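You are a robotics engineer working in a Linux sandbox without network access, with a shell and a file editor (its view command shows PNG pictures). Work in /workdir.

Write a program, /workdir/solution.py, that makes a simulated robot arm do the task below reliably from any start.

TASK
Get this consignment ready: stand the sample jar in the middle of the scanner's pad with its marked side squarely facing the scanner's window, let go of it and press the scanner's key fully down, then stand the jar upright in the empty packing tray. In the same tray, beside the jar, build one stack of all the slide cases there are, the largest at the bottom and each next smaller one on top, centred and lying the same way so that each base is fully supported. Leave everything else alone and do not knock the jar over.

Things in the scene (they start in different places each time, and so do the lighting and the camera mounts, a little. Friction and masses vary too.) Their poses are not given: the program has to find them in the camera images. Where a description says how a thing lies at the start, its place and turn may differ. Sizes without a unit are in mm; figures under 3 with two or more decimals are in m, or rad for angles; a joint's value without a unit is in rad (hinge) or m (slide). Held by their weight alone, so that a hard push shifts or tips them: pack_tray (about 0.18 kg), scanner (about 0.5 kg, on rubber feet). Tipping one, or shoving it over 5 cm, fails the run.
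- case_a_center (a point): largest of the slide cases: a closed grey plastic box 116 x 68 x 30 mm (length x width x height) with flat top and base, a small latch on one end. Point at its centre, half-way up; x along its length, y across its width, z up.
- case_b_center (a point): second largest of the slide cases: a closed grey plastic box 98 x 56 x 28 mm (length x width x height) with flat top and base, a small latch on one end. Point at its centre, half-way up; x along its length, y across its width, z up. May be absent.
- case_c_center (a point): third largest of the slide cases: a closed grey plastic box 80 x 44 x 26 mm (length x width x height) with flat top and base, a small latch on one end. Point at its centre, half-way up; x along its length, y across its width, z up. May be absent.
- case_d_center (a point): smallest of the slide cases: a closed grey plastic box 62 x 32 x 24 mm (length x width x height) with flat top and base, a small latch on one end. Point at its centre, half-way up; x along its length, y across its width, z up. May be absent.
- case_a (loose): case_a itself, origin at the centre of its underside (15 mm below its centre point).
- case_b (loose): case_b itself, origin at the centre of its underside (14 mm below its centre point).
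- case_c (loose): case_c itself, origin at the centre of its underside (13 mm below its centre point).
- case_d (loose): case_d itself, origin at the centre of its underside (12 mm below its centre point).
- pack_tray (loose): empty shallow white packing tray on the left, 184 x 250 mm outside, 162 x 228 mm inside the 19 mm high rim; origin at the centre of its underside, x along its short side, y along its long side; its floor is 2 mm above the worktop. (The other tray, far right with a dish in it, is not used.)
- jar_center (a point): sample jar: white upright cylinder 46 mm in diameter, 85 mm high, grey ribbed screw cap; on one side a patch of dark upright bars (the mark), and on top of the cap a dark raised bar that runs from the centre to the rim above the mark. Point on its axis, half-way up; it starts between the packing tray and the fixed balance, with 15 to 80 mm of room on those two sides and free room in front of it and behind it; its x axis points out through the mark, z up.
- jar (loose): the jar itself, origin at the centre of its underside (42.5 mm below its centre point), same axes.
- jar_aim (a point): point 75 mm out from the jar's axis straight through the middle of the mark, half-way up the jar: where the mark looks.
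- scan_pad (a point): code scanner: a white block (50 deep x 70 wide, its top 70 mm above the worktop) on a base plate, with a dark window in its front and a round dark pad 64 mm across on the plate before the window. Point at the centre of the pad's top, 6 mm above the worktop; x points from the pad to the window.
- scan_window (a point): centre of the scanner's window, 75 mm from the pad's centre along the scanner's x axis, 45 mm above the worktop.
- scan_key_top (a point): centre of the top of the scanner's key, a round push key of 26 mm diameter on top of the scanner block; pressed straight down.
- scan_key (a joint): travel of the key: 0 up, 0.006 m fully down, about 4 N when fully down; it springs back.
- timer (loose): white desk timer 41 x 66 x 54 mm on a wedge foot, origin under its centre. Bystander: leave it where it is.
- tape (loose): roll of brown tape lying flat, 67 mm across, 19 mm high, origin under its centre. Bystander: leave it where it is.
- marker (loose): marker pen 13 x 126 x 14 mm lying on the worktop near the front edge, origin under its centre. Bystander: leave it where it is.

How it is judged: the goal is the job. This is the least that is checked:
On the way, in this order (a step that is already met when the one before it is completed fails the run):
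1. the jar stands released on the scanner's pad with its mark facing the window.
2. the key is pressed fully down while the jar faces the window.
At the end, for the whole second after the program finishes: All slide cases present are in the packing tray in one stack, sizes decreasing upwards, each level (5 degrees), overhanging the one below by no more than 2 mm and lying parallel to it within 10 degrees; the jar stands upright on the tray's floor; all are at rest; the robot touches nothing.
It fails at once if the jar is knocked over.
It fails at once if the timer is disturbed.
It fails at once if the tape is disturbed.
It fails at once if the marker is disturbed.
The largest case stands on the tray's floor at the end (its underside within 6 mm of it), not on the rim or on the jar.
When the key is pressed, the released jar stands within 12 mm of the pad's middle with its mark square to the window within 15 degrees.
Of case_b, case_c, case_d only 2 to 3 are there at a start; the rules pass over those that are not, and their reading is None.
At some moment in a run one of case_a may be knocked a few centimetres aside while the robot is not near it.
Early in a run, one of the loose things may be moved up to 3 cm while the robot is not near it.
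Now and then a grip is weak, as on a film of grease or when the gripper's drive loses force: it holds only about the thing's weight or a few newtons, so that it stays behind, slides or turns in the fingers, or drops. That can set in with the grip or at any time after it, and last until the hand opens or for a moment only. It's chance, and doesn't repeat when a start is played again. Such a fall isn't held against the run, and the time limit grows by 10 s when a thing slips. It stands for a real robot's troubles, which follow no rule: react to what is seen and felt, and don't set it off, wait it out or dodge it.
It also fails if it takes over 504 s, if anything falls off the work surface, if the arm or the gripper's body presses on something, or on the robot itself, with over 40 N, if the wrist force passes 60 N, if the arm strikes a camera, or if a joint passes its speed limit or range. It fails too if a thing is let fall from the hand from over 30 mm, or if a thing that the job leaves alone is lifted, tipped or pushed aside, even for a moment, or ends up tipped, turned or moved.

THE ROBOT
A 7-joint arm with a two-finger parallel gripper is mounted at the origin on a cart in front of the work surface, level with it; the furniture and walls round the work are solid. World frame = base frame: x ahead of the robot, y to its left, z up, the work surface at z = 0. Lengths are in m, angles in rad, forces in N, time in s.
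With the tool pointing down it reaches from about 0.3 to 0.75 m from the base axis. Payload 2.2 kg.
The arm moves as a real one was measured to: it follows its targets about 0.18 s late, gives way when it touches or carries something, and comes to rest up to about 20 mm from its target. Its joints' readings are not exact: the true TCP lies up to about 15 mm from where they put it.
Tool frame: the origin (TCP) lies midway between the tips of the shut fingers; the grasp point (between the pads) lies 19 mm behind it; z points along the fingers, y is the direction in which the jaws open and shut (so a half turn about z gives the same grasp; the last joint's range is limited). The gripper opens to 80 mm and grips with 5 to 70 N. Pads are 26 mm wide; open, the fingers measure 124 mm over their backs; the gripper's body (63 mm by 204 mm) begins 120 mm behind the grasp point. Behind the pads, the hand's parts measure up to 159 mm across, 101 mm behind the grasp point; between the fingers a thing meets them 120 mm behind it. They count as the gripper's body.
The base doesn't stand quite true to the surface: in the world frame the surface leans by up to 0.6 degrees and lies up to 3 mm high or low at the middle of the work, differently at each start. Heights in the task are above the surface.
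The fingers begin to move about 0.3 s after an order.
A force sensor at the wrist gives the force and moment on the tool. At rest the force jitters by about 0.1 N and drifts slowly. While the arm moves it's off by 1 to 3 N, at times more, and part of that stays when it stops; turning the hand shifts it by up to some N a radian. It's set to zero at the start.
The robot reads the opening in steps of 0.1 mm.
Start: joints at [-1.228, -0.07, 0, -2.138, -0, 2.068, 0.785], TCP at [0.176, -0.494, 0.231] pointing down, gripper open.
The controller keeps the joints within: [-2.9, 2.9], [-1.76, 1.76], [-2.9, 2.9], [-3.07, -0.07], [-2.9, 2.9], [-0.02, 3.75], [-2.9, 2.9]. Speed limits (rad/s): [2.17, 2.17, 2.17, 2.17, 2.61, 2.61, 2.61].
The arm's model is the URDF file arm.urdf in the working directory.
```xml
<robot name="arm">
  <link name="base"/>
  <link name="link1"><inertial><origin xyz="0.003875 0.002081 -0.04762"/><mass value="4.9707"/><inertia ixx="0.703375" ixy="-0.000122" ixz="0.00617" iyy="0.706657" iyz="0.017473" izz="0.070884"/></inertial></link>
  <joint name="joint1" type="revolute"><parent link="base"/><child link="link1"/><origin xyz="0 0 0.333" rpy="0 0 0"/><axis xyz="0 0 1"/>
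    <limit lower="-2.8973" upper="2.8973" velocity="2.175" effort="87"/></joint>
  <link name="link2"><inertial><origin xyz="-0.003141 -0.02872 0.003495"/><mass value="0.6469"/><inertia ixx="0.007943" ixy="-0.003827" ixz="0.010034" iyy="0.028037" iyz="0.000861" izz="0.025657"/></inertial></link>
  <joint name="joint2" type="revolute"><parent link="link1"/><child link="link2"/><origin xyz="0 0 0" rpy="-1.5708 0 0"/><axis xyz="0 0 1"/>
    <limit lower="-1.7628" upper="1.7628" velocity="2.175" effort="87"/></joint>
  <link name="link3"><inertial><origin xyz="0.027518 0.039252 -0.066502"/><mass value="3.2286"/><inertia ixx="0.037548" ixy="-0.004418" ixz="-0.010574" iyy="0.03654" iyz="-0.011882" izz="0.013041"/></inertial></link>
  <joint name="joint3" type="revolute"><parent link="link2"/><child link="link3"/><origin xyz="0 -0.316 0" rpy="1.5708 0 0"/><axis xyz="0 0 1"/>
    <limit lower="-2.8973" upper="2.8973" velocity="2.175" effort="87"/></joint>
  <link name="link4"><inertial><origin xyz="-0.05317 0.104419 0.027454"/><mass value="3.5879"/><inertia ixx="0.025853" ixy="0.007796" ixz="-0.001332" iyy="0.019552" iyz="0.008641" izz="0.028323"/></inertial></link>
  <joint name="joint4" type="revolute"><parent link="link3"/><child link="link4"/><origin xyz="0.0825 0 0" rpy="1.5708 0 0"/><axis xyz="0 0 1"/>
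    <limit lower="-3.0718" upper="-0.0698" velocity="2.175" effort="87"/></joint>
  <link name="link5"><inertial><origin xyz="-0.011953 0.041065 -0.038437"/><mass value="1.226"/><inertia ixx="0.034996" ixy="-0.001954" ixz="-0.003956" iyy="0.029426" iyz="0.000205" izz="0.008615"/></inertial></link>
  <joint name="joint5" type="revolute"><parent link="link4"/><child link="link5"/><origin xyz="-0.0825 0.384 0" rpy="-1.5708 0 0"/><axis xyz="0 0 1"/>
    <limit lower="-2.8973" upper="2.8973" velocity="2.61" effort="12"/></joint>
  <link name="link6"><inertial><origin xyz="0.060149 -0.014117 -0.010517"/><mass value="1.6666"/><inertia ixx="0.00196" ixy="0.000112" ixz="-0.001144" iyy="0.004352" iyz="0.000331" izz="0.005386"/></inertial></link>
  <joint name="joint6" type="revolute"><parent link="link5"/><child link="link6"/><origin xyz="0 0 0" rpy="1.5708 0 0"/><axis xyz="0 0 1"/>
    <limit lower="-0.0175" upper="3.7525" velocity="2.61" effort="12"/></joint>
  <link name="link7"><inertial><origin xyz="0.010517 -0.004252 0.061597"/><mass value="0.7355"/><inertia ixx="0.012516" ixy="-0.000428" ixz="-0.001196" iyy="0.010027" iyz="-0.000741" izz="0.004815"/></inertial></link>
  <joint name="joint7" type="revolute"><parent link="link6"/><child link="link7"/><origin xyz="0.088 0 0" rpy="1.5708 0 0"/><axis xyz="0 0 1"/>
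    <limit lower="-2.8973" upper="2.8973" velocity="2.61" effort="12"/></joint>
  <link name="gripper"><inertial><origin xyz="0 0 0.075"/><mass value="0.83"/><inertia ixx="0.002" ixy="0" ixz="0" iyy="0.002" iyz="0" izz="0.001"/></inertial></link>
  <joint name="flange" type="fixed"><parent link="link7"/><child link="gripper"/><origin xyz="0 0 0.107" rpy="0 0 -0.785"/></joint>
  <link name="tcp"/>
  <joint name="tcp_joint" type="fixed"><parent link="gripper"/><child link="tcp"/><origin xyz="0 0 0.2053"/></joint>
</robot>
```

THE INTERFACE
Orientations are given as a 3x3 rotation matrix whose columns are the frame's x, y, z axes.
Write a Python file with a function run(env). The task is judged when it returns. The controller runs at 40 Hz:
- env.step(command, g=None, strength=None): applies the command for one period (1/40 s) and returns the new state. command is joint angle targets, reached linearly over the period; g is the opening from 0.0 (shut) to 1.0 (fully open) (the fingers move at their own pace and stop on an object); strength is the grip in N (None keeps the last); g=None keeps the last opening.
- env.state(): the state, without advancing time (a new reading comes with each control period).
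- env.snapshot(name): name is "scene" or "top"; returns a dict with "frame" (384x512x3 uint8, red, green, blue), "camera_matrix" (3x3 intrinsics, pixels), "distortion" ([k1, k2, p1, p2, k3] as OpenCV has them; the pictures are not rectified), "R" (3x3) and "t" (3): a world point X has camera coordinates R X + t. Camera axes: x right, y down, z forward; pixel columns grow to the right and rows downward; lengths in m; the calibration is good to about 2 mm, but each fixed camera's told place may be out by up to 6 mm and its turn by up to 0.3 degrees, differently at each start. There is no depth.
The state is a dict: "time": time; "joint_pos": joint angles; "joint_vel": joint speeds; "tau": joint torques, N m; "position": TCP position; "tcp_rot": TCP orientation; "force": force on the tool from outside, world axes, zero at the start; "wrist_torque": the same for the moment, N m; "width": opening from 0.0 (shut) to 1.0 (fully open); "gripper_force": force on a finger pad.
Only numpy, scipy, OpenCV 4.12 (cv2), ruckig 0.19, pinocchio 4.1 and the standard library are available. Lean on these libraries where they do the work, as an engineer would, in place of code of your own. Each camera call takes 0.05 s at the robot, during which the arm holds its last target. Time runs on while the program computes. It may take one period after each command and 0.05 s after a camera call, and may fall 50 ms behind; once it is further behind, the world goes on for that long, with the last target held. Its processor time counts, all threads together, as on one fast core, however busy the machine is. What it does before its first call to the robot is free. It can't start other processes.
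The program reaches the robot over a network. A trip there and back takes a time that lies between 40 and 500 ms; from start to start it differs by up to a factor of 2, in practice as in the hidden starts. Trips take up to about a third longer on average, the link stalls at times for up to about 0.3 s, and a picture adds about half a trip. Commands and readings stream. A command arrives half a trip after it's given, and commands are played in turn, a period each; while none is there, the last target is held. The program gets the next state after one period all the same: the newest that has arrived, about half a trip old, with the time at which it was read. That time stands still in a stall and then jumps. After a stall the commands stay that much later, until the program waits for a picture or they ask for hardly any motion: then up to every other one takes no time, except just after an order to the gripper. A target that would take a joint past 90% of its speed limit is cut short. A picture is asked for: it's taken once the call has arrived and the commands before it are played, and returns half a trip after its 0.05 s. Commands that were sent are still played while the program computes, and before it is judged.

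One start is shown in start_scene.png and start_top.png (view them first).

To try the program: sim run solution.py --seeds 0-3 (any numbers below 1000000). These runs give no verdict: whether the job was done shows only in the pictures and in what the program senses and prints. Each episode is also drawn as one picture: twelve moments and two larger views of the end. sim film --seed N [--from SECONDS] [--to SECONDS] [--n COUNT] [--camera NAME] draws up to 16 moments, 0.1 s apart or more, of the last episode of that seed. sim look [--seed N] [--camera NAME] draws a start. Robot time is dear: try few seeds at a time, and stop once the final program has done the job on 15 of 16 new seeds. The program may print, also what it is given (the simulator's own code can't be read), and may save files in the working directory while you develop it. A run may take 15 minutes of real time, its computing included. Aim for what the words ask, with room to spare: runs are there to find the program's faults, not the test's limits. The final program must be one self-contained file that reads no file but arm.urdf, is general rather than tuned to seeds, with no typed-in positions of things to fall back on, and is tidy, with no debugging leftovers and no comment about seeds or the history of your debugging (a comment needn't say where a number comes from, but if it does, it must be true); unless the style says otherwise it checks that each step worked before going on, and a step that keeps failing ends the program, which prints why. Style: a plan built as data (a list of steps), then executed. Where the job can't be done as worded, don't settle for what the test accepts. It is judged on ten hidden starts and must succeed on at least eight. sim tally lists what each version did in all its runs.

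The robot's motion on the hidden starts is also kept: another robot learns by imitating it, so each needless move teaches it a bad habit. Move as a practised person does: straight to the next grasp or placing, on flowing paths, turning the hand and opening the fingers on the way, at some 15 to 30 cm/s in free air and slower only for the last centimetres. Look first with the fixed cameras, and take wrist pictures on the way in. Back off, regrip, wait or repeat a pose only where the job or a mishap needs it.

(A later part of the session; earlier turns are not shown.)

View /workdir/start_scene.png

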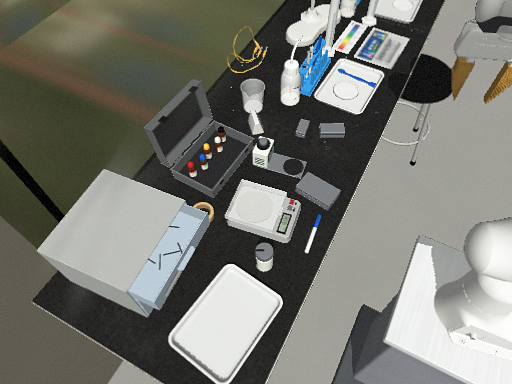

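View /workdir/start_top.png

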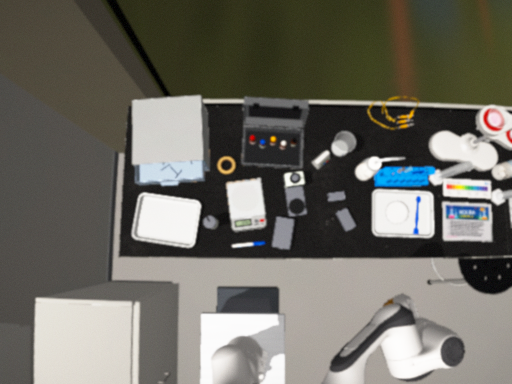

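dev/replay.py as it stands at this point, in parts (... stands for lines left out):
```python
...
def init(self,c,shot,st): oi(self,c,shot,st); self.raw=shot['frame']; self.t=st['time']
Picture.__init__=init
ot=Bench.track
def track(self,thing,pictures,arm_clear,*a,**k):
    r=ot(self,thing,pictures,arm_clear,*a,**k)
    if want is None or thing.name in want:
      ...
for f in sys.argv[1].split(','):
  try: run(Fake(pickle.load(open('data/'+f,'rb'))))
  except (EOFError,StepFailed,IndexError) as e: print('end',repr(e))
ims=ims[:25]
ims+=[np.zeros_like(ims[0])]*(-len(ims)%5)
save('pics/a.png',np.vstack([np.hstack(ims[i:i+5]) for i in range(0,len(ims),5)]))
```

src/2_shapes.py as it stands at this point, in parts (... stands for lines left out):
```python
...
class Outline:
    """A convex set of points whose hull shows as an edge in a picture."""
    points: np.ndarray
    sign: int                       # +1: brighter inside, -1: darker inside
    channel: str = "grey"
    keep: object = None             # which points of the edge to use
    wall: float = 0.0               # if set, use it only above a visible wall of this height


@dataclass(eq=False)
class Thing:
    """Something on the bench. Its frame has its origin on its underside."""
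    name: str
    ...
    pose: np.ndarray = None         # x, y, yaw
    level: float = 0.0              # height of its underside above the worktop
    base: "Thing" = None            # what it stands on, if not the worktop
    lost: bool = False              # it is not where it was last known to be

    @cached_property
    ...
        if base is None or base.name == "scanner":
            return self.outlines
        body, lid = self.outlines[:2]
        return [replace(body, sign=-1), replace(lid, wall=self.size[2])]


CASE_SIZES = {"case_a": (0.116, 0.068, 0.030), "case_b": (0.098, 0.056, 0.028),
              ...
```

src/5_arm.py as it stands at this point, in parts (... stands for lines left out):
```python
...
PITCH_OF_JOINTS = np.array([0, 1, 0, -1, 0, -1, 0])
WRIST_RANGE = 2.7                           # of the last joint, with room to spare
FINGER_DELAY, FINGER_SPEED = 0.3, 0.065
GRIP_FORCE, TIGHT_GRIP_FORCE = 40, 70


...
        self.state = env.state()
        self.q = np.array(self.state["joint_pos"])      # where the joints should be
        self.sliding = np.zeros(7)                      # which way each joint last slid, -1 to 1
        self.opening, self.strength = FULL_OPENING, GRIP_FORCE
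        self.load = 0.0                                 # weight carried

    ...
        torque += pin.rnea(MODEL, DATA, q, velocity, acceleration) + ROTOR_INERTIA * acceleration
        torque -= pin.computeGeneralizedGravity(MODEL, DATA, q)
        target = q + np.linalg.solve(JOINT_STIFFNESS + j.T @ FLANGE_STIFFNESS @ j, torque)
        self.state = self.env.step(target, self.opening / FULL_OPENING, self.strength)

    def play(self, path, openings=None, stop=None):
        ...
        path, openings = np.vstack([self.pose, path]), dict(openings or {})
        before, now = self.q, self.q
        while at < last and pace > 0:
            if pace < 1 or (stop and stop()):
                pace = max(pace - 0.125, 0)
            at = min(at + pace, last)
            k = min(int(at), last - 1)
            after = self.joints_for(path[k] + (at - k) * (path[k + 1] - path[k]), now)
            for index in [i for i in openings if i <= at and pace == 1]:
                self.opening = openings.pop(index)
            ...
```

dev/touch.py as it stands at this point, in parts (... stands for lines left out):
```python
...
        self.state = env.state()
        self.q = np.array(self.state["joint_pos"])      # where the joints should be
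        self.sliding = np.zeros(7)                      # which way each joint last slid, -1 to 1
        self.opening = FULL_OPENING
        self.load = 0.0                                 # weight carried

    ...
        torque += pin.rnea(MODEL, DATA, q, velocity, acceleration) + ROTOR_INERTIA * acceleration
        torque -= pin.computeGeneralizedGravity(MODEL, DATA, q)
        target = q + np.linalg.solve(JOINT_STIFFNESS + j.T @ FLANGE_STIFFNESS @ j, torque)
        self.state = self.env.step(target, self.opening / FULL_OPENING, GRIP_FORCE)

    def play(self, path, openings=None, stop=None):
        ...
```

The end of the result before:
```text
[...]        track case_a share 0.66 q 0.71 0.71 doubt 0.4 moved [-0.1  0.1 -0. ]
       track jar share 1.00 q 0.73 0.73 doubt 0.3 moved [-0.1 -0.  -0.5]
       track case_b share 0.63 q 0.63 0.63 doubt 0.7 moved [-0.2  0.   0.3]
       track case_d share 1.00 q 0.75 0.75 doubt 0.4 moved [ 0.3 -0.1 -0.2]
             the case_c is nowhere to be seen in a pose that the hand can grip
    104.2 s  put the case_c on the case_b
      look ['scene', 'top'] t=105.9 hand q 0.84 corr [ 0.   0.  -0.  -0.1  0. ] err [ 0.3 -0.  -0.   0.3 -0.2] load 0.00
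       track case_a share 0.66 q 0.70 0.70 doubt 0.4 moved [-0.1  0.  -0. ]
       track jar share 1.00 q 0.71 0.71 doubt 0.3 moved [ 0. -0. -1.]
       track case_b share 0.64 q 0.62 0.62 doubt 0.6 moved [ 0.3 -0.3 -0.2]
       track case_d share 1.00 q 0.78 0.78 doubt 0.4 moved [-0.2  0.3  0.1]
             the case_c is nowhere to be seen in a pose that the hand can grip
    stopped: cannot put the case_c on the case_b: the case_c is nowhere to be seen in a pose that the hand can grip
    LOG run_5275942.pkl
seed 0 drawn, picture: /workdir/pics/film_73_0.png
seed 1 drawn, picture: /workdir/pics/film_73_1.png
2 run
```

```bash
cd /workdir; python3 dev/pl.py run_4935842.pkl 6 17; cp pics/a.png pics/b.png; python3 dev/pl.py run_5275942.pkl 7 36; cp pics/a.png pics/c.png; sed -i 's/ims=ims\[:25\]/k0=int(sys.argv[3]) if len(sys.argv)>3 else 0; ims=ims[k0:k0+25]/' dev/replay.py; python3 dev/replay.py run_5275942.pkl case_a,case_b,case_c,case_d 8 | tail -3
```

View /workdir/pics/b.png

View /workdir/pics/c.png

View /workdir/pics/a.png

```text
   track case_d share 1.00 q 0.78 0.78 doubt 0.4 moved [-0.2  0.3  0.1]
         the case_c is nowhere to be seen in a pose that the hand can grip
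stopped: cannot put the case_c on the case_b: the case_c is nowhere to be seen in a pose that the hand can grip
```

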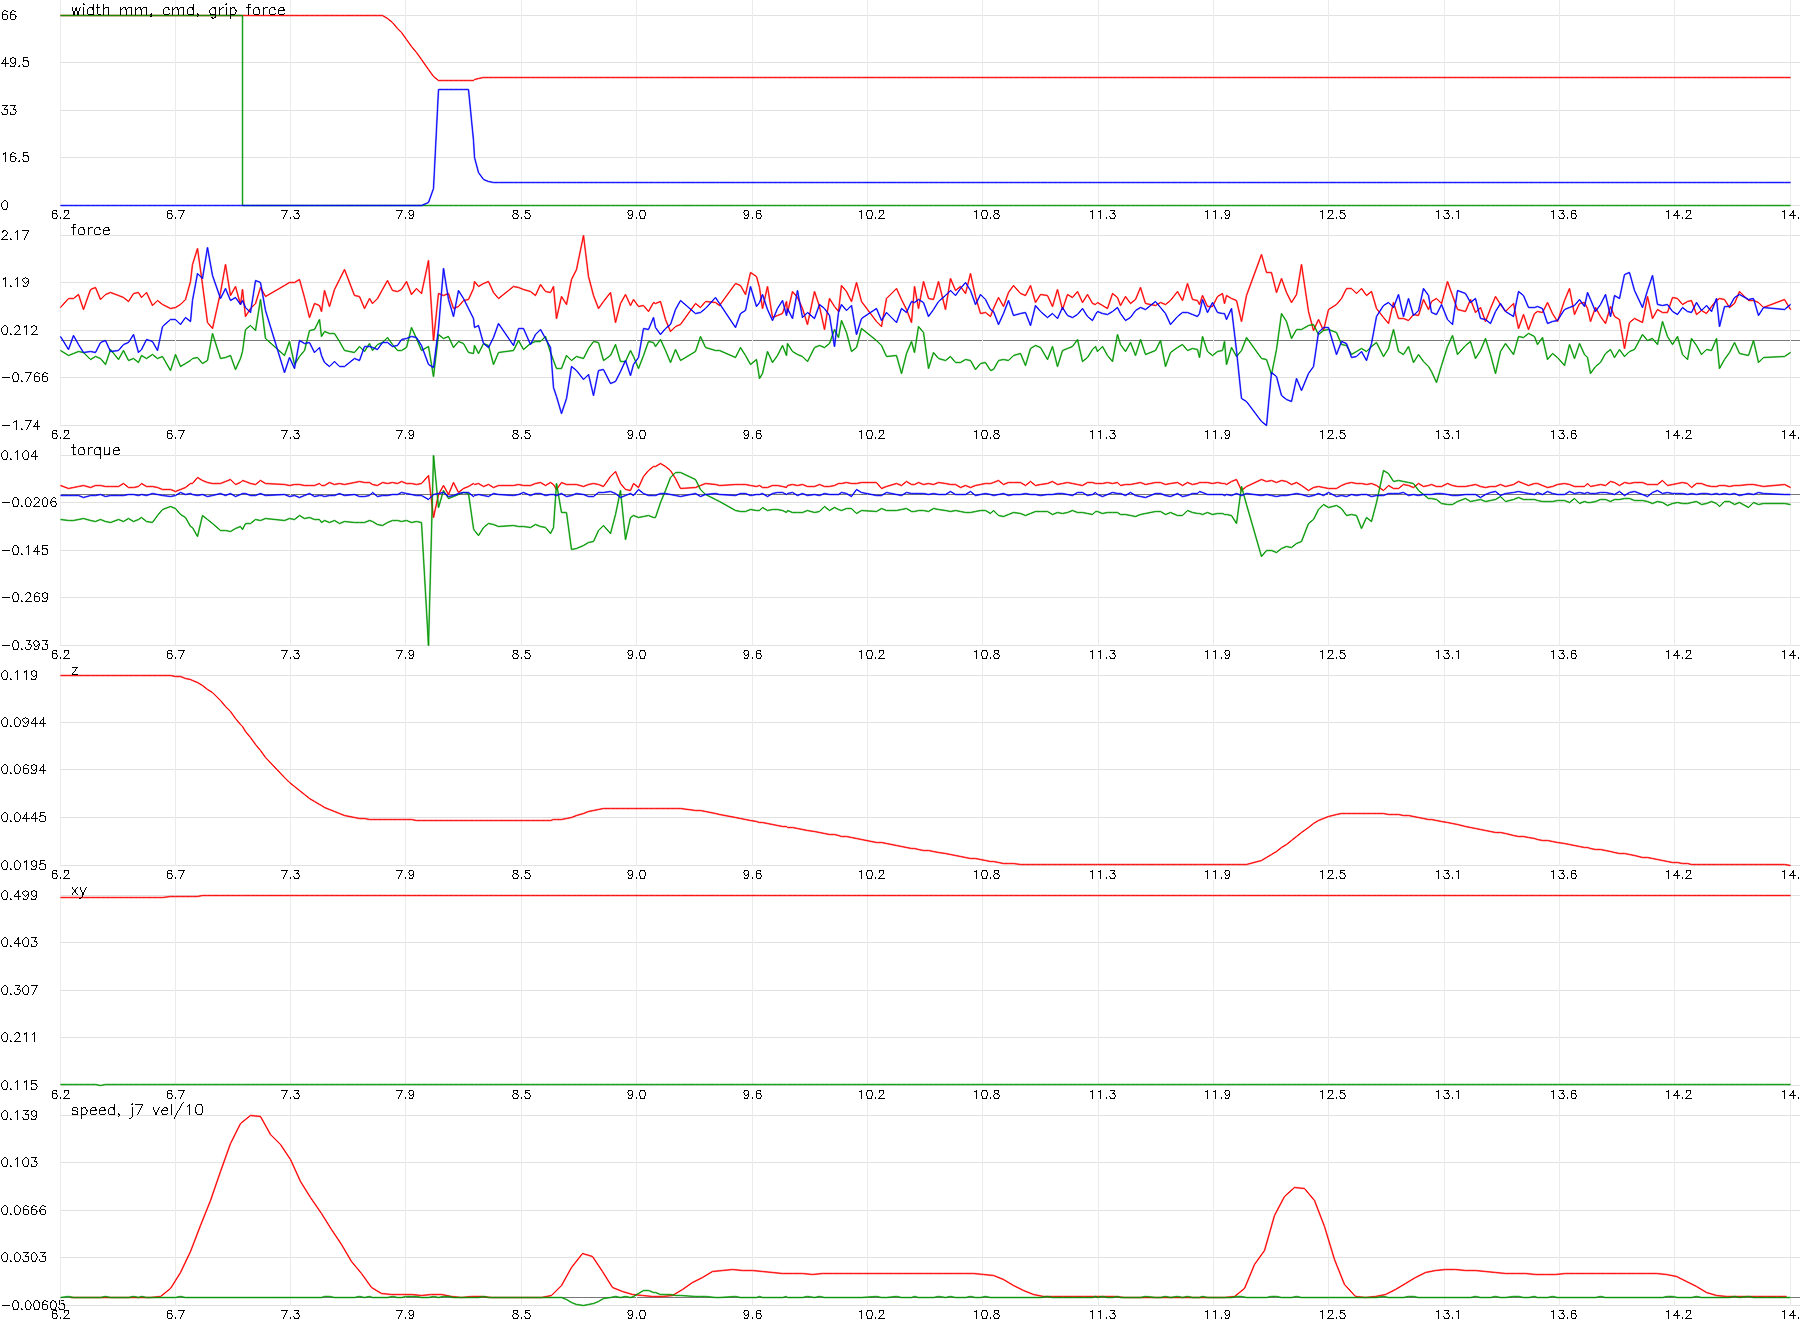

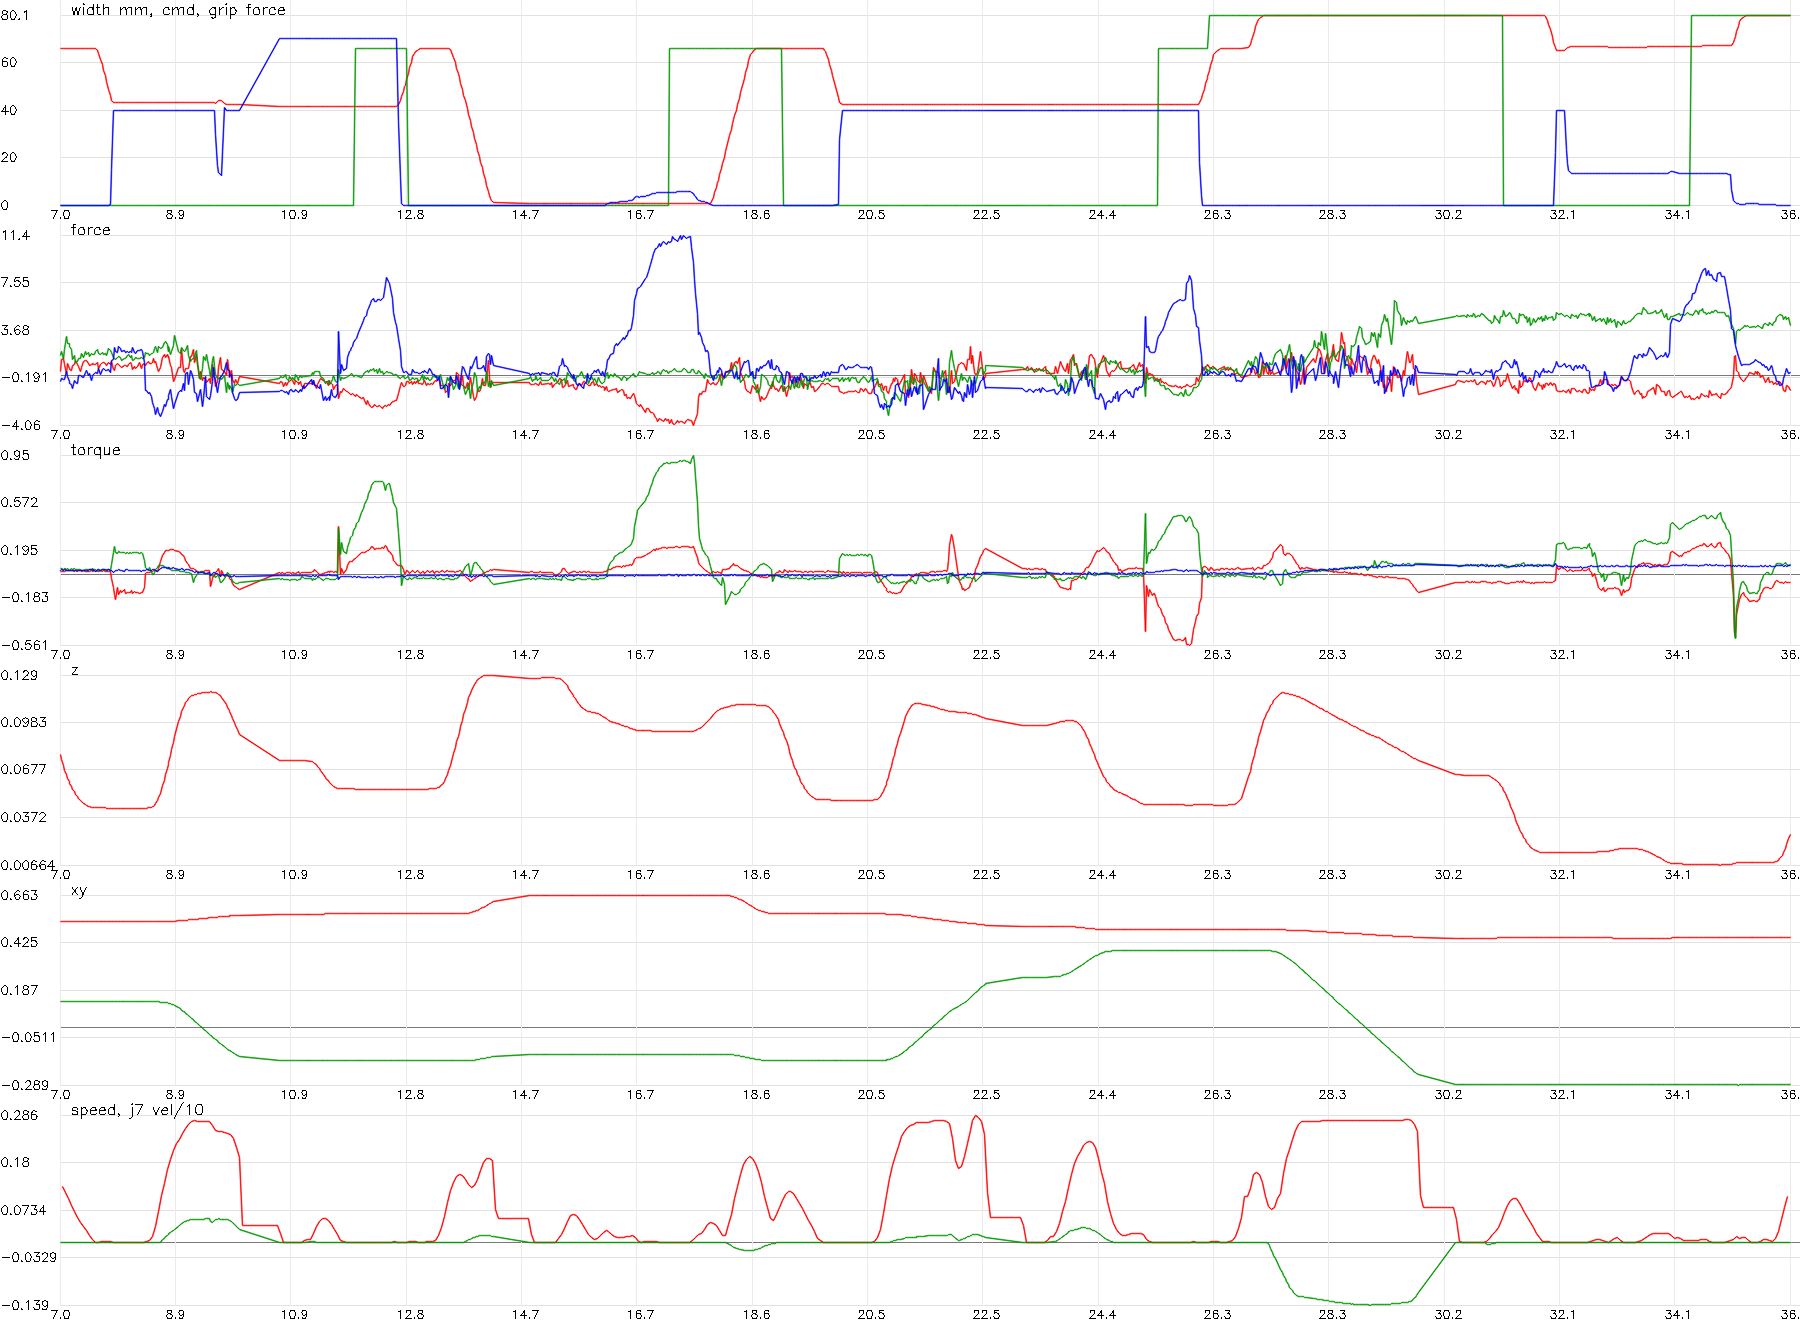

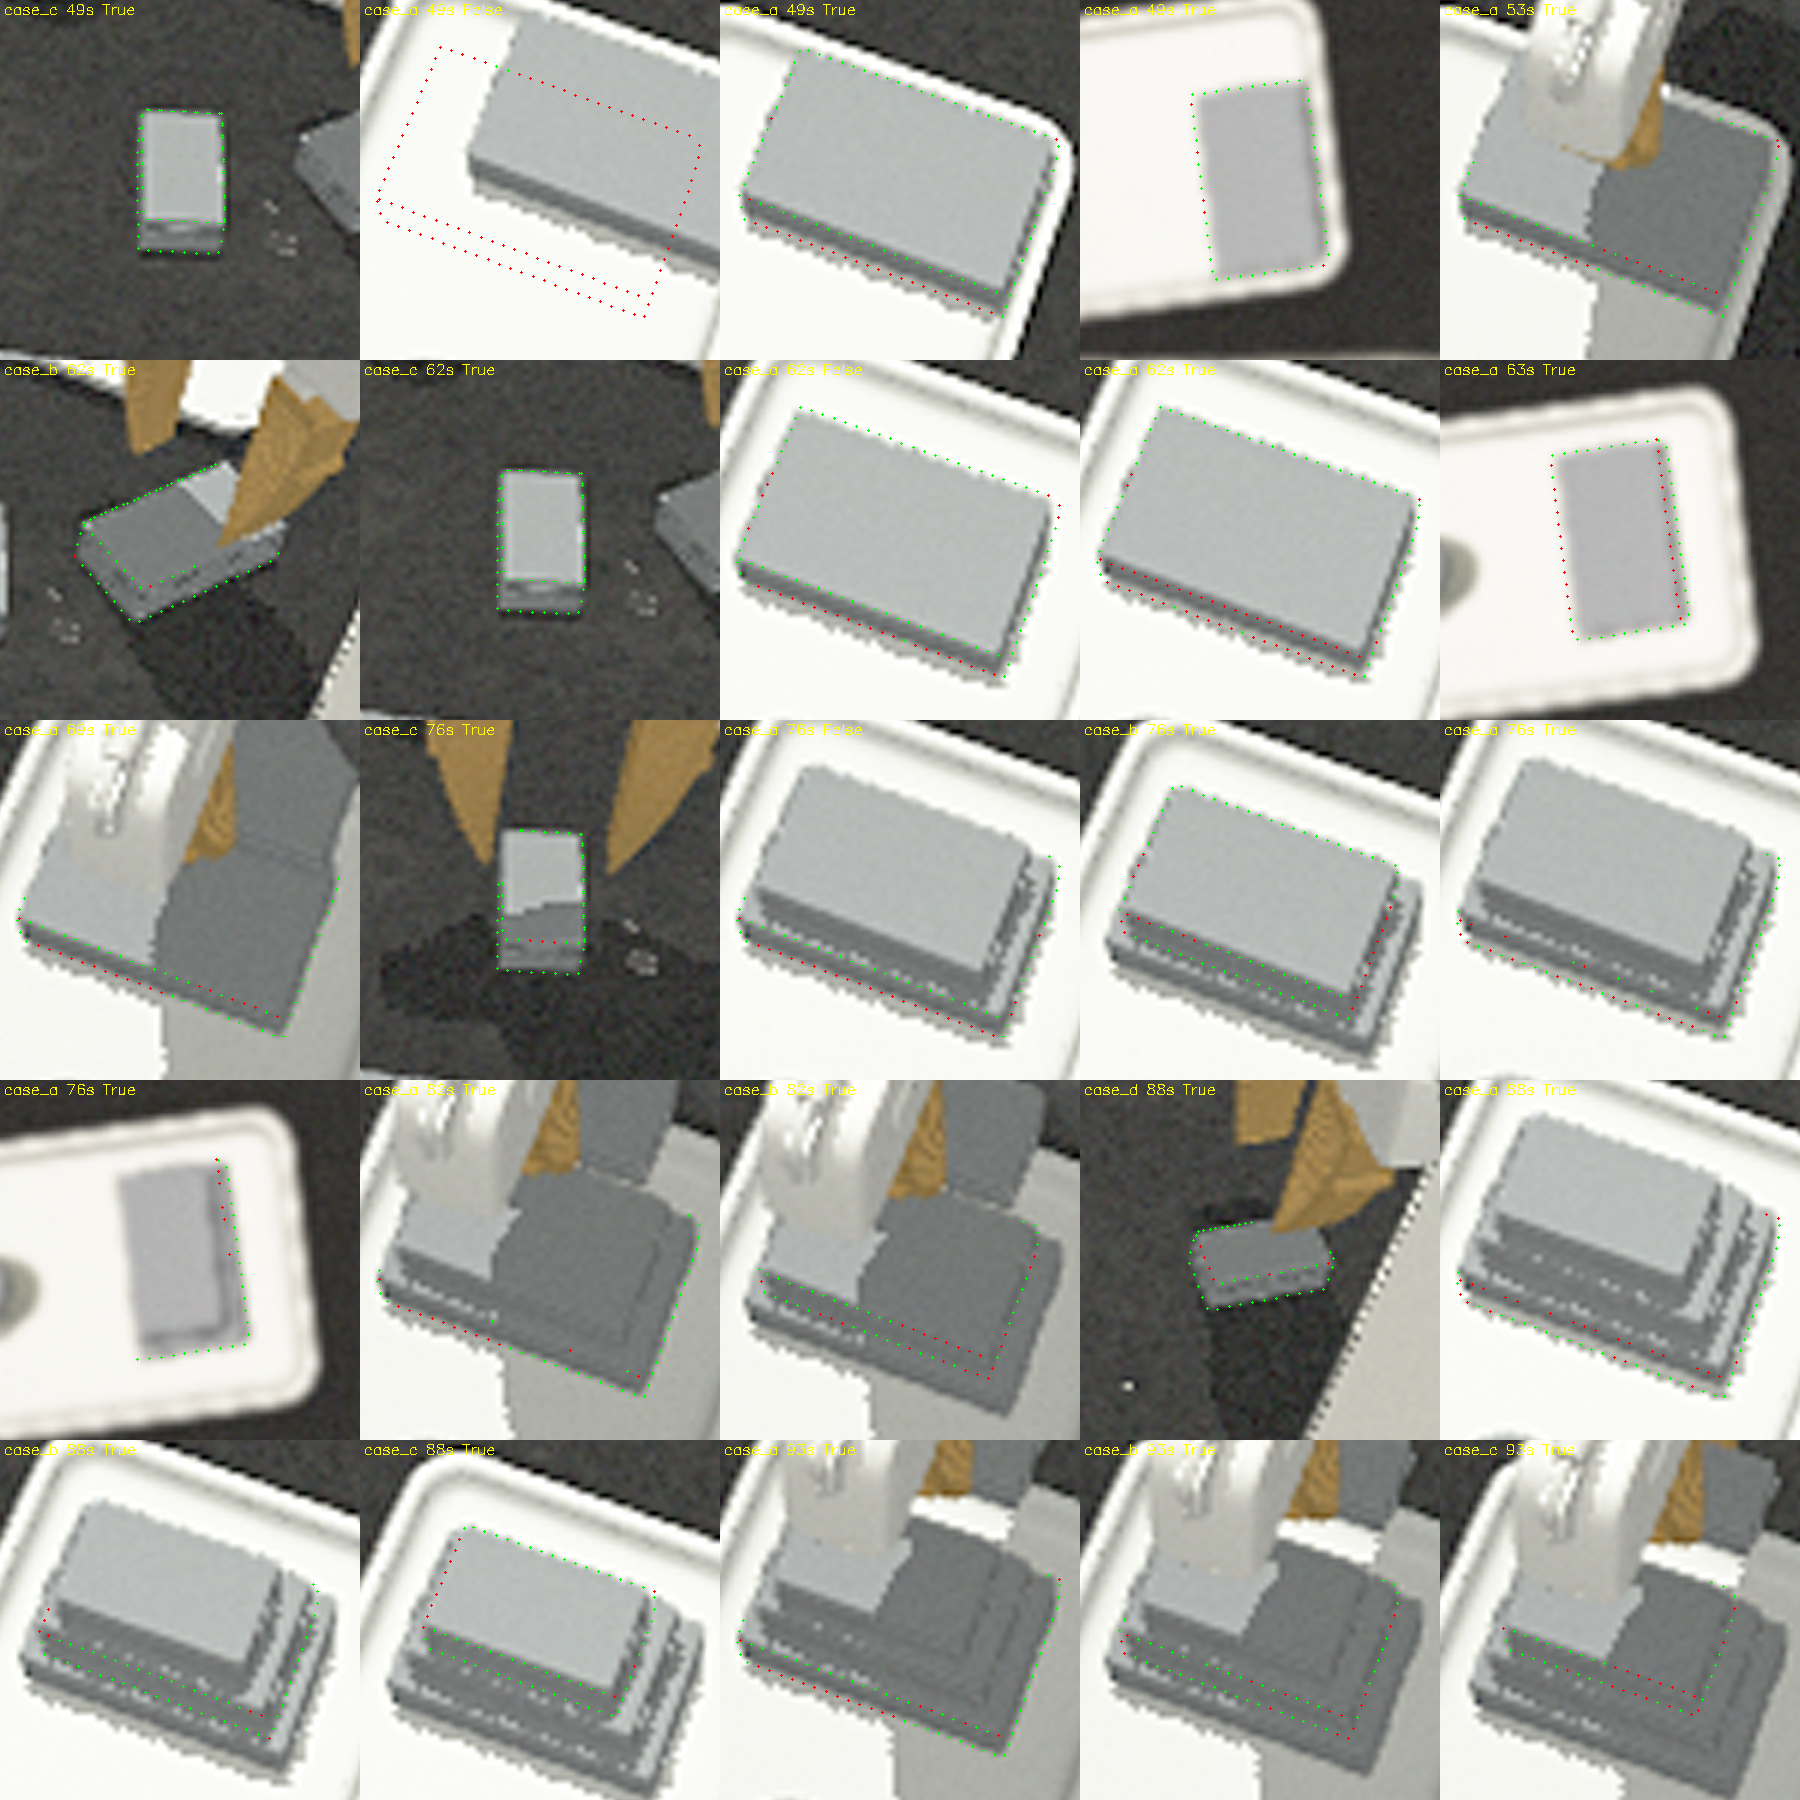

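```bash
cd /workdir; python3 - <<'E'
def sub(f,*pairs):
    s=open(f).read()
    for a,b in pairs:
        assert s.count(a)==1,(f,a,s.count(a))
        s=s.replace(a,b)
    open(f,'w').write(s)
def between(f,a,b,new):
    s=open(f).read(); i=s.index(a); j=s.index(b,i) if b else len(s); open(f,'w').write(s[:i]+new+s[j:])
open('dev/ed.py','w').write('''def sub(f,*pairs):
    s=open(f).read()
    for a,b in pairs:
        assert s.count(a)==1,(f,a,s.count(a))
        s=s.replace(a,b)
    open(f,'w').write(s)
def between(f,a,b,new):
    s=open(f).read(); i=s.index(a); j=s.index(b,i) if b else len(s); open(f,'w').write(s[:i]+new+s[j:])
''')
sub('src/2_shapes.py',
("# +1: brighter inside, -1: darker inside","# +1: brighter inside, -1: darker inside, 0: either"),
("    wall: float = 0.0               # if set, use it only above a visible wall of this height\n",
 "    wall: bool = None               # use it only where a wall shows below it, or only where none does\n"
 "    shadow: float = 0.0             # pixels by which a cast shadow may move it\n"),
("        return [replace(body, sign=-1), replace(lid, wall=self.size[2])]\n",
 """        foot = replace(body, sign=-1, keep=lambda p: p[:, 2] < self.size[2] - 0.002, shadow=1.0)
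        return [replace(lid, sign=-1, wall=False), replace(lid, wall=True), foot]

    def tumbled(self, rotation):
        \"\"\"A stand-in for it after a fall that has turned it so, against any background.\"\"\"
        body = self.solids[0] @ rotation.T
        body -= (*(body.max(0) + body.min(0))[:2] / 2, body[:, 2].min())
        lid = body[body[:, 2] > body[:, 2].max() - 1e-6]
        outlines = [Outline(body, 0, shadow=0.3)] + [Outline(lid, 0)] * (len(lid) > 2)
        return Thing(self.name, [body], outlines, degrees(90, 7.5))
"""))
sub('src/3_vision.py',
("BLOOM = {","WALL_SHOWS = {\"scene\": 1.5, \"top\": 3.0}                                 # from this many pixels\nBLOOM = {"),
("""        if self.outline.wall:
            foot = self.pixels(edge.points - (0, 0, self.outline.wall), calibration, pose)
            return edge.only(((foot - edge.pixels) * edge.normals).sum(1) > 1.5)
        return edge
""","""        if self.outline.wall is None:
            return edge
        foot = self.pixels(edge.points * (1, 1, 0), calibration, pose)
        wall = ((foot - edge.pixels) * edge.normals).sum(1)
        return edge.only(wall > WALL_SHOWS[self.picture.camera] if self.outline.wall else wall < 0.7)
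"""),
("""    slope = -outline.sign * (sample(picture.gradient[outline.channel], spots)
                             * edge.normals[:, None]).sum(2)
""","""    slope = contrast(picture, outline, spots, edge.normals[:, None])
"""),
("def edge_offsets(",'''def contrast(picture, outline, pixels, normals):
    """How steeply the picture changes across an outline, the way it should."""
    slope = (sample(picture.gradient[outline.channel], pixels) * normals).sum(2)
    return -outline.sign * slope if outline.sign else abs(slope)


def doubled(vectors):
    """Vectors with their angle doubled, so that opposite ones become the same."""
    x, y = np.moveaxis(vectors, -1, 0)
    return np.stack([x * x - y * y, 2 * x * y], -1) / (np.hypot(x, y)[..., None] + 1e-6)


def edge_offsets('''),
("""                gradient = sample(s.picture.gradient[s.outline.channel], edge.pixels + shifts[:, None])
                score += np.tanh(-s.outline.sign * (gradient * edge.normals).sum(2) / 20).sum(1)
""","""                slope = contrast(s.picture, s.outline, edge.pixels + shifts[:, None], edge.normals)
                score += np.tanh(slope / 20).sum(1)
"""),
("""mask=clear)
""","""mask=clear)
        either_sign = sightings[0].outline.sign == 0
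        field_ = doubled(field_) if either_sign else field_
"""),
("slopes = np.vstack([-s.outline.sign * e.normals for s, e in zip(sightings, edges)])",
 "slopes = np.vstack([doubled(e.normals) if either_sign else -s.outline.sign * e.normals\n                                for s, e in zip(sightings, edges)])"),
("""        loose = np.r_[pose_sigma, [EDGE_BIAS_SIGMA, *[EDGE_SHIFT_SIGMA] * 2] * len(sightings)]
""","""        loose = np.concatenate([pose_sigma, *(OUTLINE_SIGMA + s.outline.shadow for s in sightings)])
"""),
("EDGE_SIGMA, EDGE_BIAS_SIGMA, EDGE_SHIFT_SIGMA = 0.35, 0.35, 0.15        # pixels",
 "EDGE_SIGMA, OUTLINE_SIGMA = 0.35, np.array([0.35, 0.15, 0.15])          # pixels: a point; swell, shift"),
("""rows, misses, in_view = [np.zeros((0, len(x)))], [np.zeros(0)], 0""","""rows, misses, allowed, in_view = [np.zeros((0, len(x)))], [np.zeros(0)], [], 0"""),
("""                rows.append(row)
""","""                rows.append(row)
                allowed += [0.9 + s.outline.shadow] * len(miss)
"""),
("edge_offsets(s.picture, s.outline, shifted, reach) + edge.normals @ shift\n                miss -= s.outline.sign * BLOOM[s.picture.camera]",
 "edge_offsets(s.picture, s.outline, shifted, reach + s.outline.shadow)\n                miss += edge.normals @ shift - s.outline.sign * BLOOM[s.picture.camera]"),
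("(abs(left) < 0.8).sum()","(abs(left) < allowed).sum()"),
("""        z = self.worktop(pose, calibration) + level
        return pin.SE3(pin.rpy.rpyToMatrix(0, 0, pose[2]), np.array([pose[0], pose[1], z]))
""","""        \"\"\"The frame of a pose (x, y, yaw), or of a fallen thing's (x, y, yaw, rise, roll, pitch).\"\"\"
        x, y, yaw, rise, roll, pitch = (*pose, 0, 0, 0)[:6]
        z = self.worktop(pose, calibration) + level + rise
        return pin.SE3(pin.rpy.rpyToMatrix(roll, pitch, yaw), np.array([x, y, z]))
"""),
("""    def project(self""",'''    def without_edges_of(self, earlier):
        """This picture with only the edges that are new since an earlier one."""
        now, then = doubled(self.gradient["grey"]), doubled(earlier.gradient["grey"])
        old = (now * then).sum(2) > 0.3 * (now * now).sum(2)
        novel = copy(self)
        novel.gradient = {"grey": self.gradient["grey"] * ~old[..., None]}
        novel.edge_field = self.edge_field * ~old[..., None]
        return novel

    def project(self'''))

between('src/4_bench.py',"    def refind(","    def free_view(",'''    def refind(self, thing, pictures):
        """Search widely for a thing, in any posture and at any height.

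        Returns the best (stand-in, its pose with rise, roll and pitch), or None.
        """
        vision = self.vision
        scene, top = (p.without_edges_of(first) for p, first in zip(pictures, self.first_pictures))
        clear = {p: self.arm_clear(p) & vision.clear_of(p, [s for t in self.loose if not t.lost
                                                            for s in vision.solids(t)], 0) for p in (scene, top)}
        on_side = pin.rpy.rpyToMatrix(*((np.pi / 2, 0, 0) if thing in self.cases else (0, np.pi / 2, 0)))
        best, most = None, 0.55
        for body in thing.tumbled(np.eye(3)), thing.tumbled(on_side):
            seen = {p: vision.sightings(p, body, clear[p]) for p in (top, scene)}
            for _, found in vision.search(seen[top], thing.pose[:2], np.array([0.15, 0.2]), body.turns, 3):
                pixel = top.project(np.r_[found[:2], body.size[2]][None], vision.calibration)
                for rise in 0.0, 0.024, 0.048:
                    xy = top.unproject(pixel, rise + body.size[2], vision.calibration)[0]
                    fit = vision.fit_from_afar(seen[top] + seen[scene], np.r_[xy, found[2], rise, 0, 0], FALLEN_POSE, 3)
                    if fit.quality > 0.4:
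                        fit = vision.fit(seen[top] + seen[scene], fit.pose, FALLEN_POSE)
                    print("    cand", body.size.round(3), round(_, 2), rise, fit.pose.round(3), round(fit.quality, 2), fit.doubt.round(4))  # DEV
                    if fit.quality > most and fit.doubt[:2].max() < 0.003 and fit.pose[3] > -0.006:
                        best, most = (body, fit.pose), fit.quality
        return best

''')
between('src/4_bench.py',"    def track(","    def blocks(",'''    def track(self, thing, pictures, arm_clear):
        """Measure a thing again, at its last place or near it. Returns whether it was seen.

        Where the hand has stacked a case is known better than shadows let the pictures tell, so
        there only a clear difference counts. What should be in plain view and is not is lost.
        """
        vision = self.vision
        seen = [vision.sightings(p, thing, self.clear_view(p, thing, arm_clear[p])) for p in pictures]
        fit = vision.fit(sum(seen, []), thing.pose, FREE_POSE)
        first = fit.quality  # DEV
        share = max(self.share_in_view(p, thing, arm_clear[p]) for p in pictures)
        if fit.quality < 0.7 and share > 0.2:
            yaws = thing.pose[2] + (thing.turns if thing in self.cases else thing.turns / 3)
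            for sightings in seen:
                for _, pose in vision.search(sightings, thing.pose[:2], np.array([0.06, 0.06]), yaws, 2):
                    other = vision.fit(sum(seen, []), pose, FREE_POSE)
                    if other.doubt[:2].max() < 0.002 and other.quality > max(fit.quality + 0.15, 0.6):
                        fit = other
        print(f"   track {thing.name} share {share:.2f} q {first:.2f} {fit.quality:.2f} doubt {fit.doubt[:2].max() * 1e3:.1f} moved "  # DEV
              f"{np.round((fit.pose - thing.pose) * [1e3, 1e3, 57.3], 1)}")  # DEV
        found = fit.quality > (0.35 if thing.stacked else 0.55) and fit.doubt[:2].max() < 0.003
        thing.lost = not found and (thing.lost or share > 0.4)
        if not found:
            return False
        if thing in self.cases:
            corners = thing.solids[0][:, :2]
            moved = np.linalg.norm(fit.pose[:2] + turned(corners, fit.pose[2]) - thing.at(corners), axis=1).max()
            if not thing.stacked or (moved > (0.008 if self.load_on(thing) else 0.005) and fit.quality > 0.55):
                for t in self.load_on(thing):
                    t.stacked = False
                self.shift(thing, fit.pose, thing.level)
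        else:
            thing.pose = np.r_[fit.pose[:2], thing.pose[2] if thing.name == "jar" else fit.pose[2]]
        thing.stacked = thing in self.cases and thing.base is not None
        return True

''')
sub('src/4_bench.py',("CLUTTER_HEIGHT =","FALLEN_POSE = np.r_[FREE_POSE, 0.02, 0.25, 0.25]\nCLUTTER_HEIGHT ="))
sub('src/2_shapes.py',("    lost: bool = False ","    stacked: bool = False           # a case whose place in the tray is already well known\n    lost: bool = False "))
sub('src/5_arm.py',("GRIP_FORCE, TIGHT_GRIP_FORCE = 40, 70","GRIP_FORCE = 40"),
("self.opening, self.strength = FULL_OPENING, GRIP_FORCE","self.opening = FULL_OPENING"),("self.strength)","GRIP_FORCE)"),
("""            if pace < 1 or (stop and stop()):
                pace = max(pace - 0.125, 0)
            at = min(at + pace, last)
""","""            if pace < 1 or (stop and stop()):
                stride = np.linalg.norm((path[int(at) + 1] - path[int(at)]) * (1, 1, 1, 0.15, 0.15))
                pace = max(pace - BRAKING * PERIOD ** 2 / (stride + 1e-9), 0)
            at = min(at + pace, last)
"""),("GRIP_FORCE = 40","GRIP_FORCE, BRAKING = 40, 1.2"))

between('src/6_job.py',"    def refind(","    # ---- moving",'''    def refind(self, thing):
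        """Look for a thing that has fallen or been thrown out of place."""
        bench = self.bench
        self.step_aside(thing.pose[:2])
        self.look([], [bench["tray"], *bench.loose], both=True)
        if thing in self.just_seen:
            return
        thing.lost = True
        found = bench.refind(thing, self.pictures)
        if found is None:
            raise StepFailed(f"the {thing.name} is nowhere to be seen")
        body, pose = found
        print("  refound", body.size, pose.round(3))  # DEV
        if not np.allclose(body.size, thing.size):
            raise StepFailed(f"the {thing.name} lies on its side")
        centre = self.vision.resting_frame(pose, 0).act(np.array([0, 0, thing.size[2] / 2]))
        thing.pose, thing.level = np.r_[centre[:2], pose[2]], centre[2] - self.vision.worktop(centre) - thing.size[2] / 2
        thing.base, thing.lost, thing.stacked = None, False, False
        self.just_seen.add(thing)

''')
between('src/6_job.py',"    def mind_grip(","    def feel_down(",'''    def mind_grip(self):
        """Follow the held thing while it is there. Returns whether it is gone."""
        if self.bench.held and not self.dropped():
            self.carry_along()
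        return self.dropped()

    def check_still_held(self):
        if self.dropped():
            thing, origin = self.bench.held, self.origin
            if np.linalg.norm(thing.pose[:2] - origin.xy) < 0.02:
                self.bench.shift(thing, np.r_[origin.xy, origin.yaw], origin.level)
                thing.base = origin.base
            else:
                self.bench.shift(thing, thing.pose, 0.0)
                thing.lost = True
            self.bench.held, self.arm.load, self.just_seen = None, 0.0, set()
            raise StepFailed(f"the {thing.name} slipped out of the fingers")

    def travel(self, goal, opening=None):
        """Move through free air, setting the fingers on the way and minding what they hold."""
        arm, thing = self.arm, self.bench.held

        def stop():
            return self.mind_grip() or (self.grip_is_weak() and np.linalg.norm(arm.pose[:2] - self.origin.xy) < 0.04)
        if arm.play(*self.path_to(goal, opening), stop) and not self.dropped():
            self.put_back()
            raise StepFailed(f"the grip on the {thing.name} went weak")
        self.check_still_held()

    def put_back(self):
        """Lower the held thing straight to where it came from, and let go."""
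        arm, thing, origin = self.arm, self.bench.held, self.origin
        goal = self.hand_pose(origin.xy, origin.yaw, origin.level, self.grasp)
        arm.play(*self.path_to(goal, sink_speed=SINK_SPEED),
                 lambda: self.dropped() or arm.lift - self.rest_lift > BUMP_FORCE)
        self.check_still_held()
        self.bench.shift(thing, np.r_[origin.xy, origin.yaw], origin.level)
        thing.base, self.just_seen = origin.base, set()
        self.let_go(self.grasp.opening)

''')
sub('src/6_job.py',
("self.bench.held, thing.base, self.last_held_at = thing, None, arm.state","self.bench.held, thing.base, thing.stacked = thing, None, False"),
("        arm.strength = GRIP_FORCE\n",""),
("        thing.base = spot.base\n","        thing.base, thing.stacked = spot.base, thing in self.bench.cases\n"),
("""            return self.mind_grip() or np.mean(felt[-3:], 0)[1] > (max(force, BUMP_FORCE) if moving else force)
""","""            borne = self.grip_is_weak() and arm.measured_pose[2] < goal[2] - 0.002
            return self.mind_grip() or borne or np.mean(felt[-3:], 0)[1] > (BUMP_FORCE if moving else force)
"""),
("heights, shifts = (0.008, 0.016),","heights, shifts = (0.008, min(0.020, thing.size[2] - 0.009)),"),
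("def look(self, needed, also=(), both=False):","def look(self, needed, also=(), batches=SCENE_FIRST):"),
("for cameras in [CAMERA] if both else [[\"scene\"], [\"top\"]]:","for cameras in batches:"),
("NEAR = 0.16 ","SCENE_FIRST, TOP_FIRST, BOTH = [[\"scene\"], [\"top\"]], [[\"top\"], [\"scene\"]], [[\"scene\", \"top\"]]\nNEAR = 0.16 "),
("*bench.loose], both=True)","*bench.loose], BOTH)"),
("def approach(self, thing, spot, also, both=False):","def approach(self, thing, spot, also, batches=SCENE_FIRST):"),
("if not t.lost)], both)","if not t.lost)], batches)"),
("scene, bench = self.pictures[0], self.bench","scene, bench = self.bench.first_pictures[0], self.bench"),
("""            if bench.held:
                self.carry_along()
                arm.load""","""            if bench.held:
                self.mind_grip()
                arm.load"""),
("""        if thing.lost:
            self.refind(thing)
        if thing in""","""        if thing.lost:
            return self.refind(thing)
        if thing in"""),
("""            if share > 0.7:""","""            if share > 0.6:"""),
)
between('src/7_plan.py',"    def fetch(self, job):","@dataclass(eq=False)\nclass PutOnPad",'''    def find_thing(self, job):
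        """Bring the hand to the thing and look at it, and at the tray in passing."""
        job.approach(self.thing, self.spot(), also=job.bench.watched)

    def check_base(self, job, hover):
        """Carry the thing to its base and see that this is where it was."""
        job.travel(job.viewpoint(hover, self.base))
        job.look([self.base], also=job.bench.under(self.base)[-1:])

    def perform(self, job, still_due):
        self.find_thing(job)
        if not still_due():
            return
        job.pick(self.thing, job.choose_grasp(self.thing, self.spot()))
        spot = self.spot()
        if np.linalg.norm(spot.xy - job.origin.xy) > NEAR:
            goal = job.best_placing(self.thing, spot, job.grasp, job.arm.pose[3])[1]
            self.check_base(job, job.above(goal, spot.level))
            job.check_still_held()
            if self.base.lost:
                raise StepFailed(f"the {self.base.name} is not where it was")
        job.set_down(self.spot())


''')
sub('src/7_plan.py',
("""    def fetch(self, job):
        job.approach(self.thing, self.spot(), also=[], both=True)""","""    def find_thing(self, job):
        job.approach(self.thing, self.spot(), also=[], batches=BOTH)"""),
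("""    def stands_well(self, job):
        \"\"\"Wholly""","""    def check_base(self, job, hover):
        if self.thing.name == "jar":
            job.travel(hover)
            job.look([self.base], batches=TOP_FIRST)

    def stands_well(self, job):
        \"\"\"Wholly"""),
("job.look([self.jar, self.scanner])","job.look([self.jar, self.scanner], also=[job.bench[\"tray\"]])"),
("< (0.005, 0.0035)","< (0.006, 0.004)"),
("TRAY_INSIDE / 2 - 0.004","TRAY_INSIDE / 2 - 0.002"),
("                job.set_down(job.origin)","                job.put_back()"),
)
between('src/7_plan.py',"        bench, pose = job.bench, job.arm.pose","        self.checked_at = job.arm.q",'''        bench = job.bench
        job.travel(job.above(job.arm.pose, bench.cases[-1].top + 0.02) + (0, -0.22, 0, 0, 0))
        job.look(bench.watched)
        for a, b in zip(bench.cases, bench.cases[1:]):  # DEV
            print("  final", b.name, (a.local(b.pose[:2]) * 1e3).round(1), np.degrees(wrap(a.pose[2] - b.pose[2], np.pi)).round(1))  # DEV
        if not job.just_seen >= {t for t in bench.watched if not t.lost}:
            raise StepFailed("the cameras do not show all that is in the tray")
''')
sub('src/4_bench.py',("    def under(self",'''    @property
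    def watched(self):
        """The tray and what is in it, but for the middle of the stack, which hardly shows."""
        tray = self["tray"]
        return [tray, *(t for t in self.load_on(tray) if t.base is tray or not self.load_on(t))]

    def under(self'''))
sub('src/6_job.py',("        path, _ = self.path_to(goal + (0, 0, above, 0, 0), sink_speed=SINK_SPEED)","        path, _ = self.path_to(goal + (0, 0, above, 0, 0), sink_speed=SINK_SPEED)"))
E
grep -n "def travel" -A12 src/6_job.py | head -5; sh build.sh;  python3 dev/replay.py run_5275942.pkl | grep -v look | head -70
```

```text
213:    def travel(self, goal, opening=None):
214-        """Move through free air, setting the fingers on the way and minding what they hold."""
215-        arm, thing = self.arm, self.bench.held
216-
217-        def stop():
  0.9 s  put the jar on the scanner
   track jar share 0.75 q 0.90 0.90 doubt 0.4 moved [0.9 1.6 1.3]
  pick jar shift 0.000 h 0.036 open 0.066 room 19
  gripped jar t=7.9 w 43.2 F 40.0 err [-0.1 -0.8  0.6 -0.9  0.6] fz 1.1
   track scanner share 0.78 q 0.96 0.96 doubt 0.5 moved [ 1.   1.9 -0.2]
  set jar t=11.8 err [-0.3 -0.1  7.   1.   1.9] ref -2.6 fz 0.3 room 20
 12.7 s  press the scanner's key
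   track scanner share 0.68 q 0.95 0.95 doubt 0.5 moved [0.2 0.1 0.5]
   track tray share 0.85 q 1.00 1.00 doubt 0.4 moved [ 1.4  2.2 -0. ]
   track jar share 1.00 q 0.92 0.92 doubt 0.5 moved [ 0.8 -0.5 -6.1]
  on pad [ 0.1 -0.7] 0.7
  key travel 4.7 bottom -6.7 F 6.8
 16.8 s  put the jar on the tray
  pick jar shift 0.000 h 0.036 open 0.066 room 20
  gripped jar t=20.1 w 42.5 F 40.0 err [  -0.8    0.6    0.  -261.7    2.4] fz 0.5
   track tray share 1.00 q 1.00 1.00 doubt 0.6 moved [-2.2 -2.1 -0.8]
         nothing pushes back where the hand should meet something
 52.5 s  put the jar on the tray
   track tray share 0.73 q 1.00 1.00 doubt 0.4 moved [ 0.1  0.1 -0. ]
   track jar share 0.80 q 0.00 0.61 doubt 1.2 moved [29.4 64.6 -1.1]
  pick jar shift 0.000 h 0.058 open 0.066 room 10
  gripped jar t=55.0 w 64.1 F 40.0 err [-116.9  330.5  -43.3 1171.6   -1.3] fz 0.7
         the fingers did not close on the width of the jar
 57.2 s  put the jar on the tray
   track tray share 0.85 q 1.00 1.00 doubt 0.4 moved [-0.9 -0.3 -0.2]
   track jar share 0.77 q 0.43 0.67 doubt 0.7 moved [44.3 16.7  6.4]
  pick jar shift 0.000 h 0.058 open 0.066 room 9
  gripped jar t=62.4 w 76.0 F 0.0 err [-1.7390e+02 -3.2570e+02 -8.3000e+00  2.0349e+03  9.0000e-01] fz 0.0
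         the grip is weak on the jar
 62.4 s  put the jar on the tray
   track tray share 0.57 q 0.99 0.99 doubt 0.4 moved [ 0.   0.1 -0.1]
   track jar share 0.69 q 0.60 0.60 doubt 0.8 moved [ 0.3 -0.3  6.9]
  pick jar shift 0.000 h 0.058 open 0.066 room 9
  gripped jar t=69.8 w 53.0 F 40.0 err [-137.6  338.2   -2.5 1174.1   -0. ] fz -0.9
         the fingers did not close on the width of the jar
 71.6 s  put the jar on the tray
   track tray share 0.85 q 1.00 1.00 doubt 0.4 moved [ 0.1 -0.   0.1]
   track jar share 0.71 q 0.62 0.62 doubt 0.8 moved [ 0.4 -0.6  8.2]
  pick jar shift 0.000 h 0.058 open 0.066 room 9
  gripped jar t=75.6 w 64.0 F 0.0 err [ -75.  -250.9  -10.3 -108.8    0.9] fz 0.0
         the fingers do not open
stopped: cannot put the jar on the tray: the fingers do not open
```

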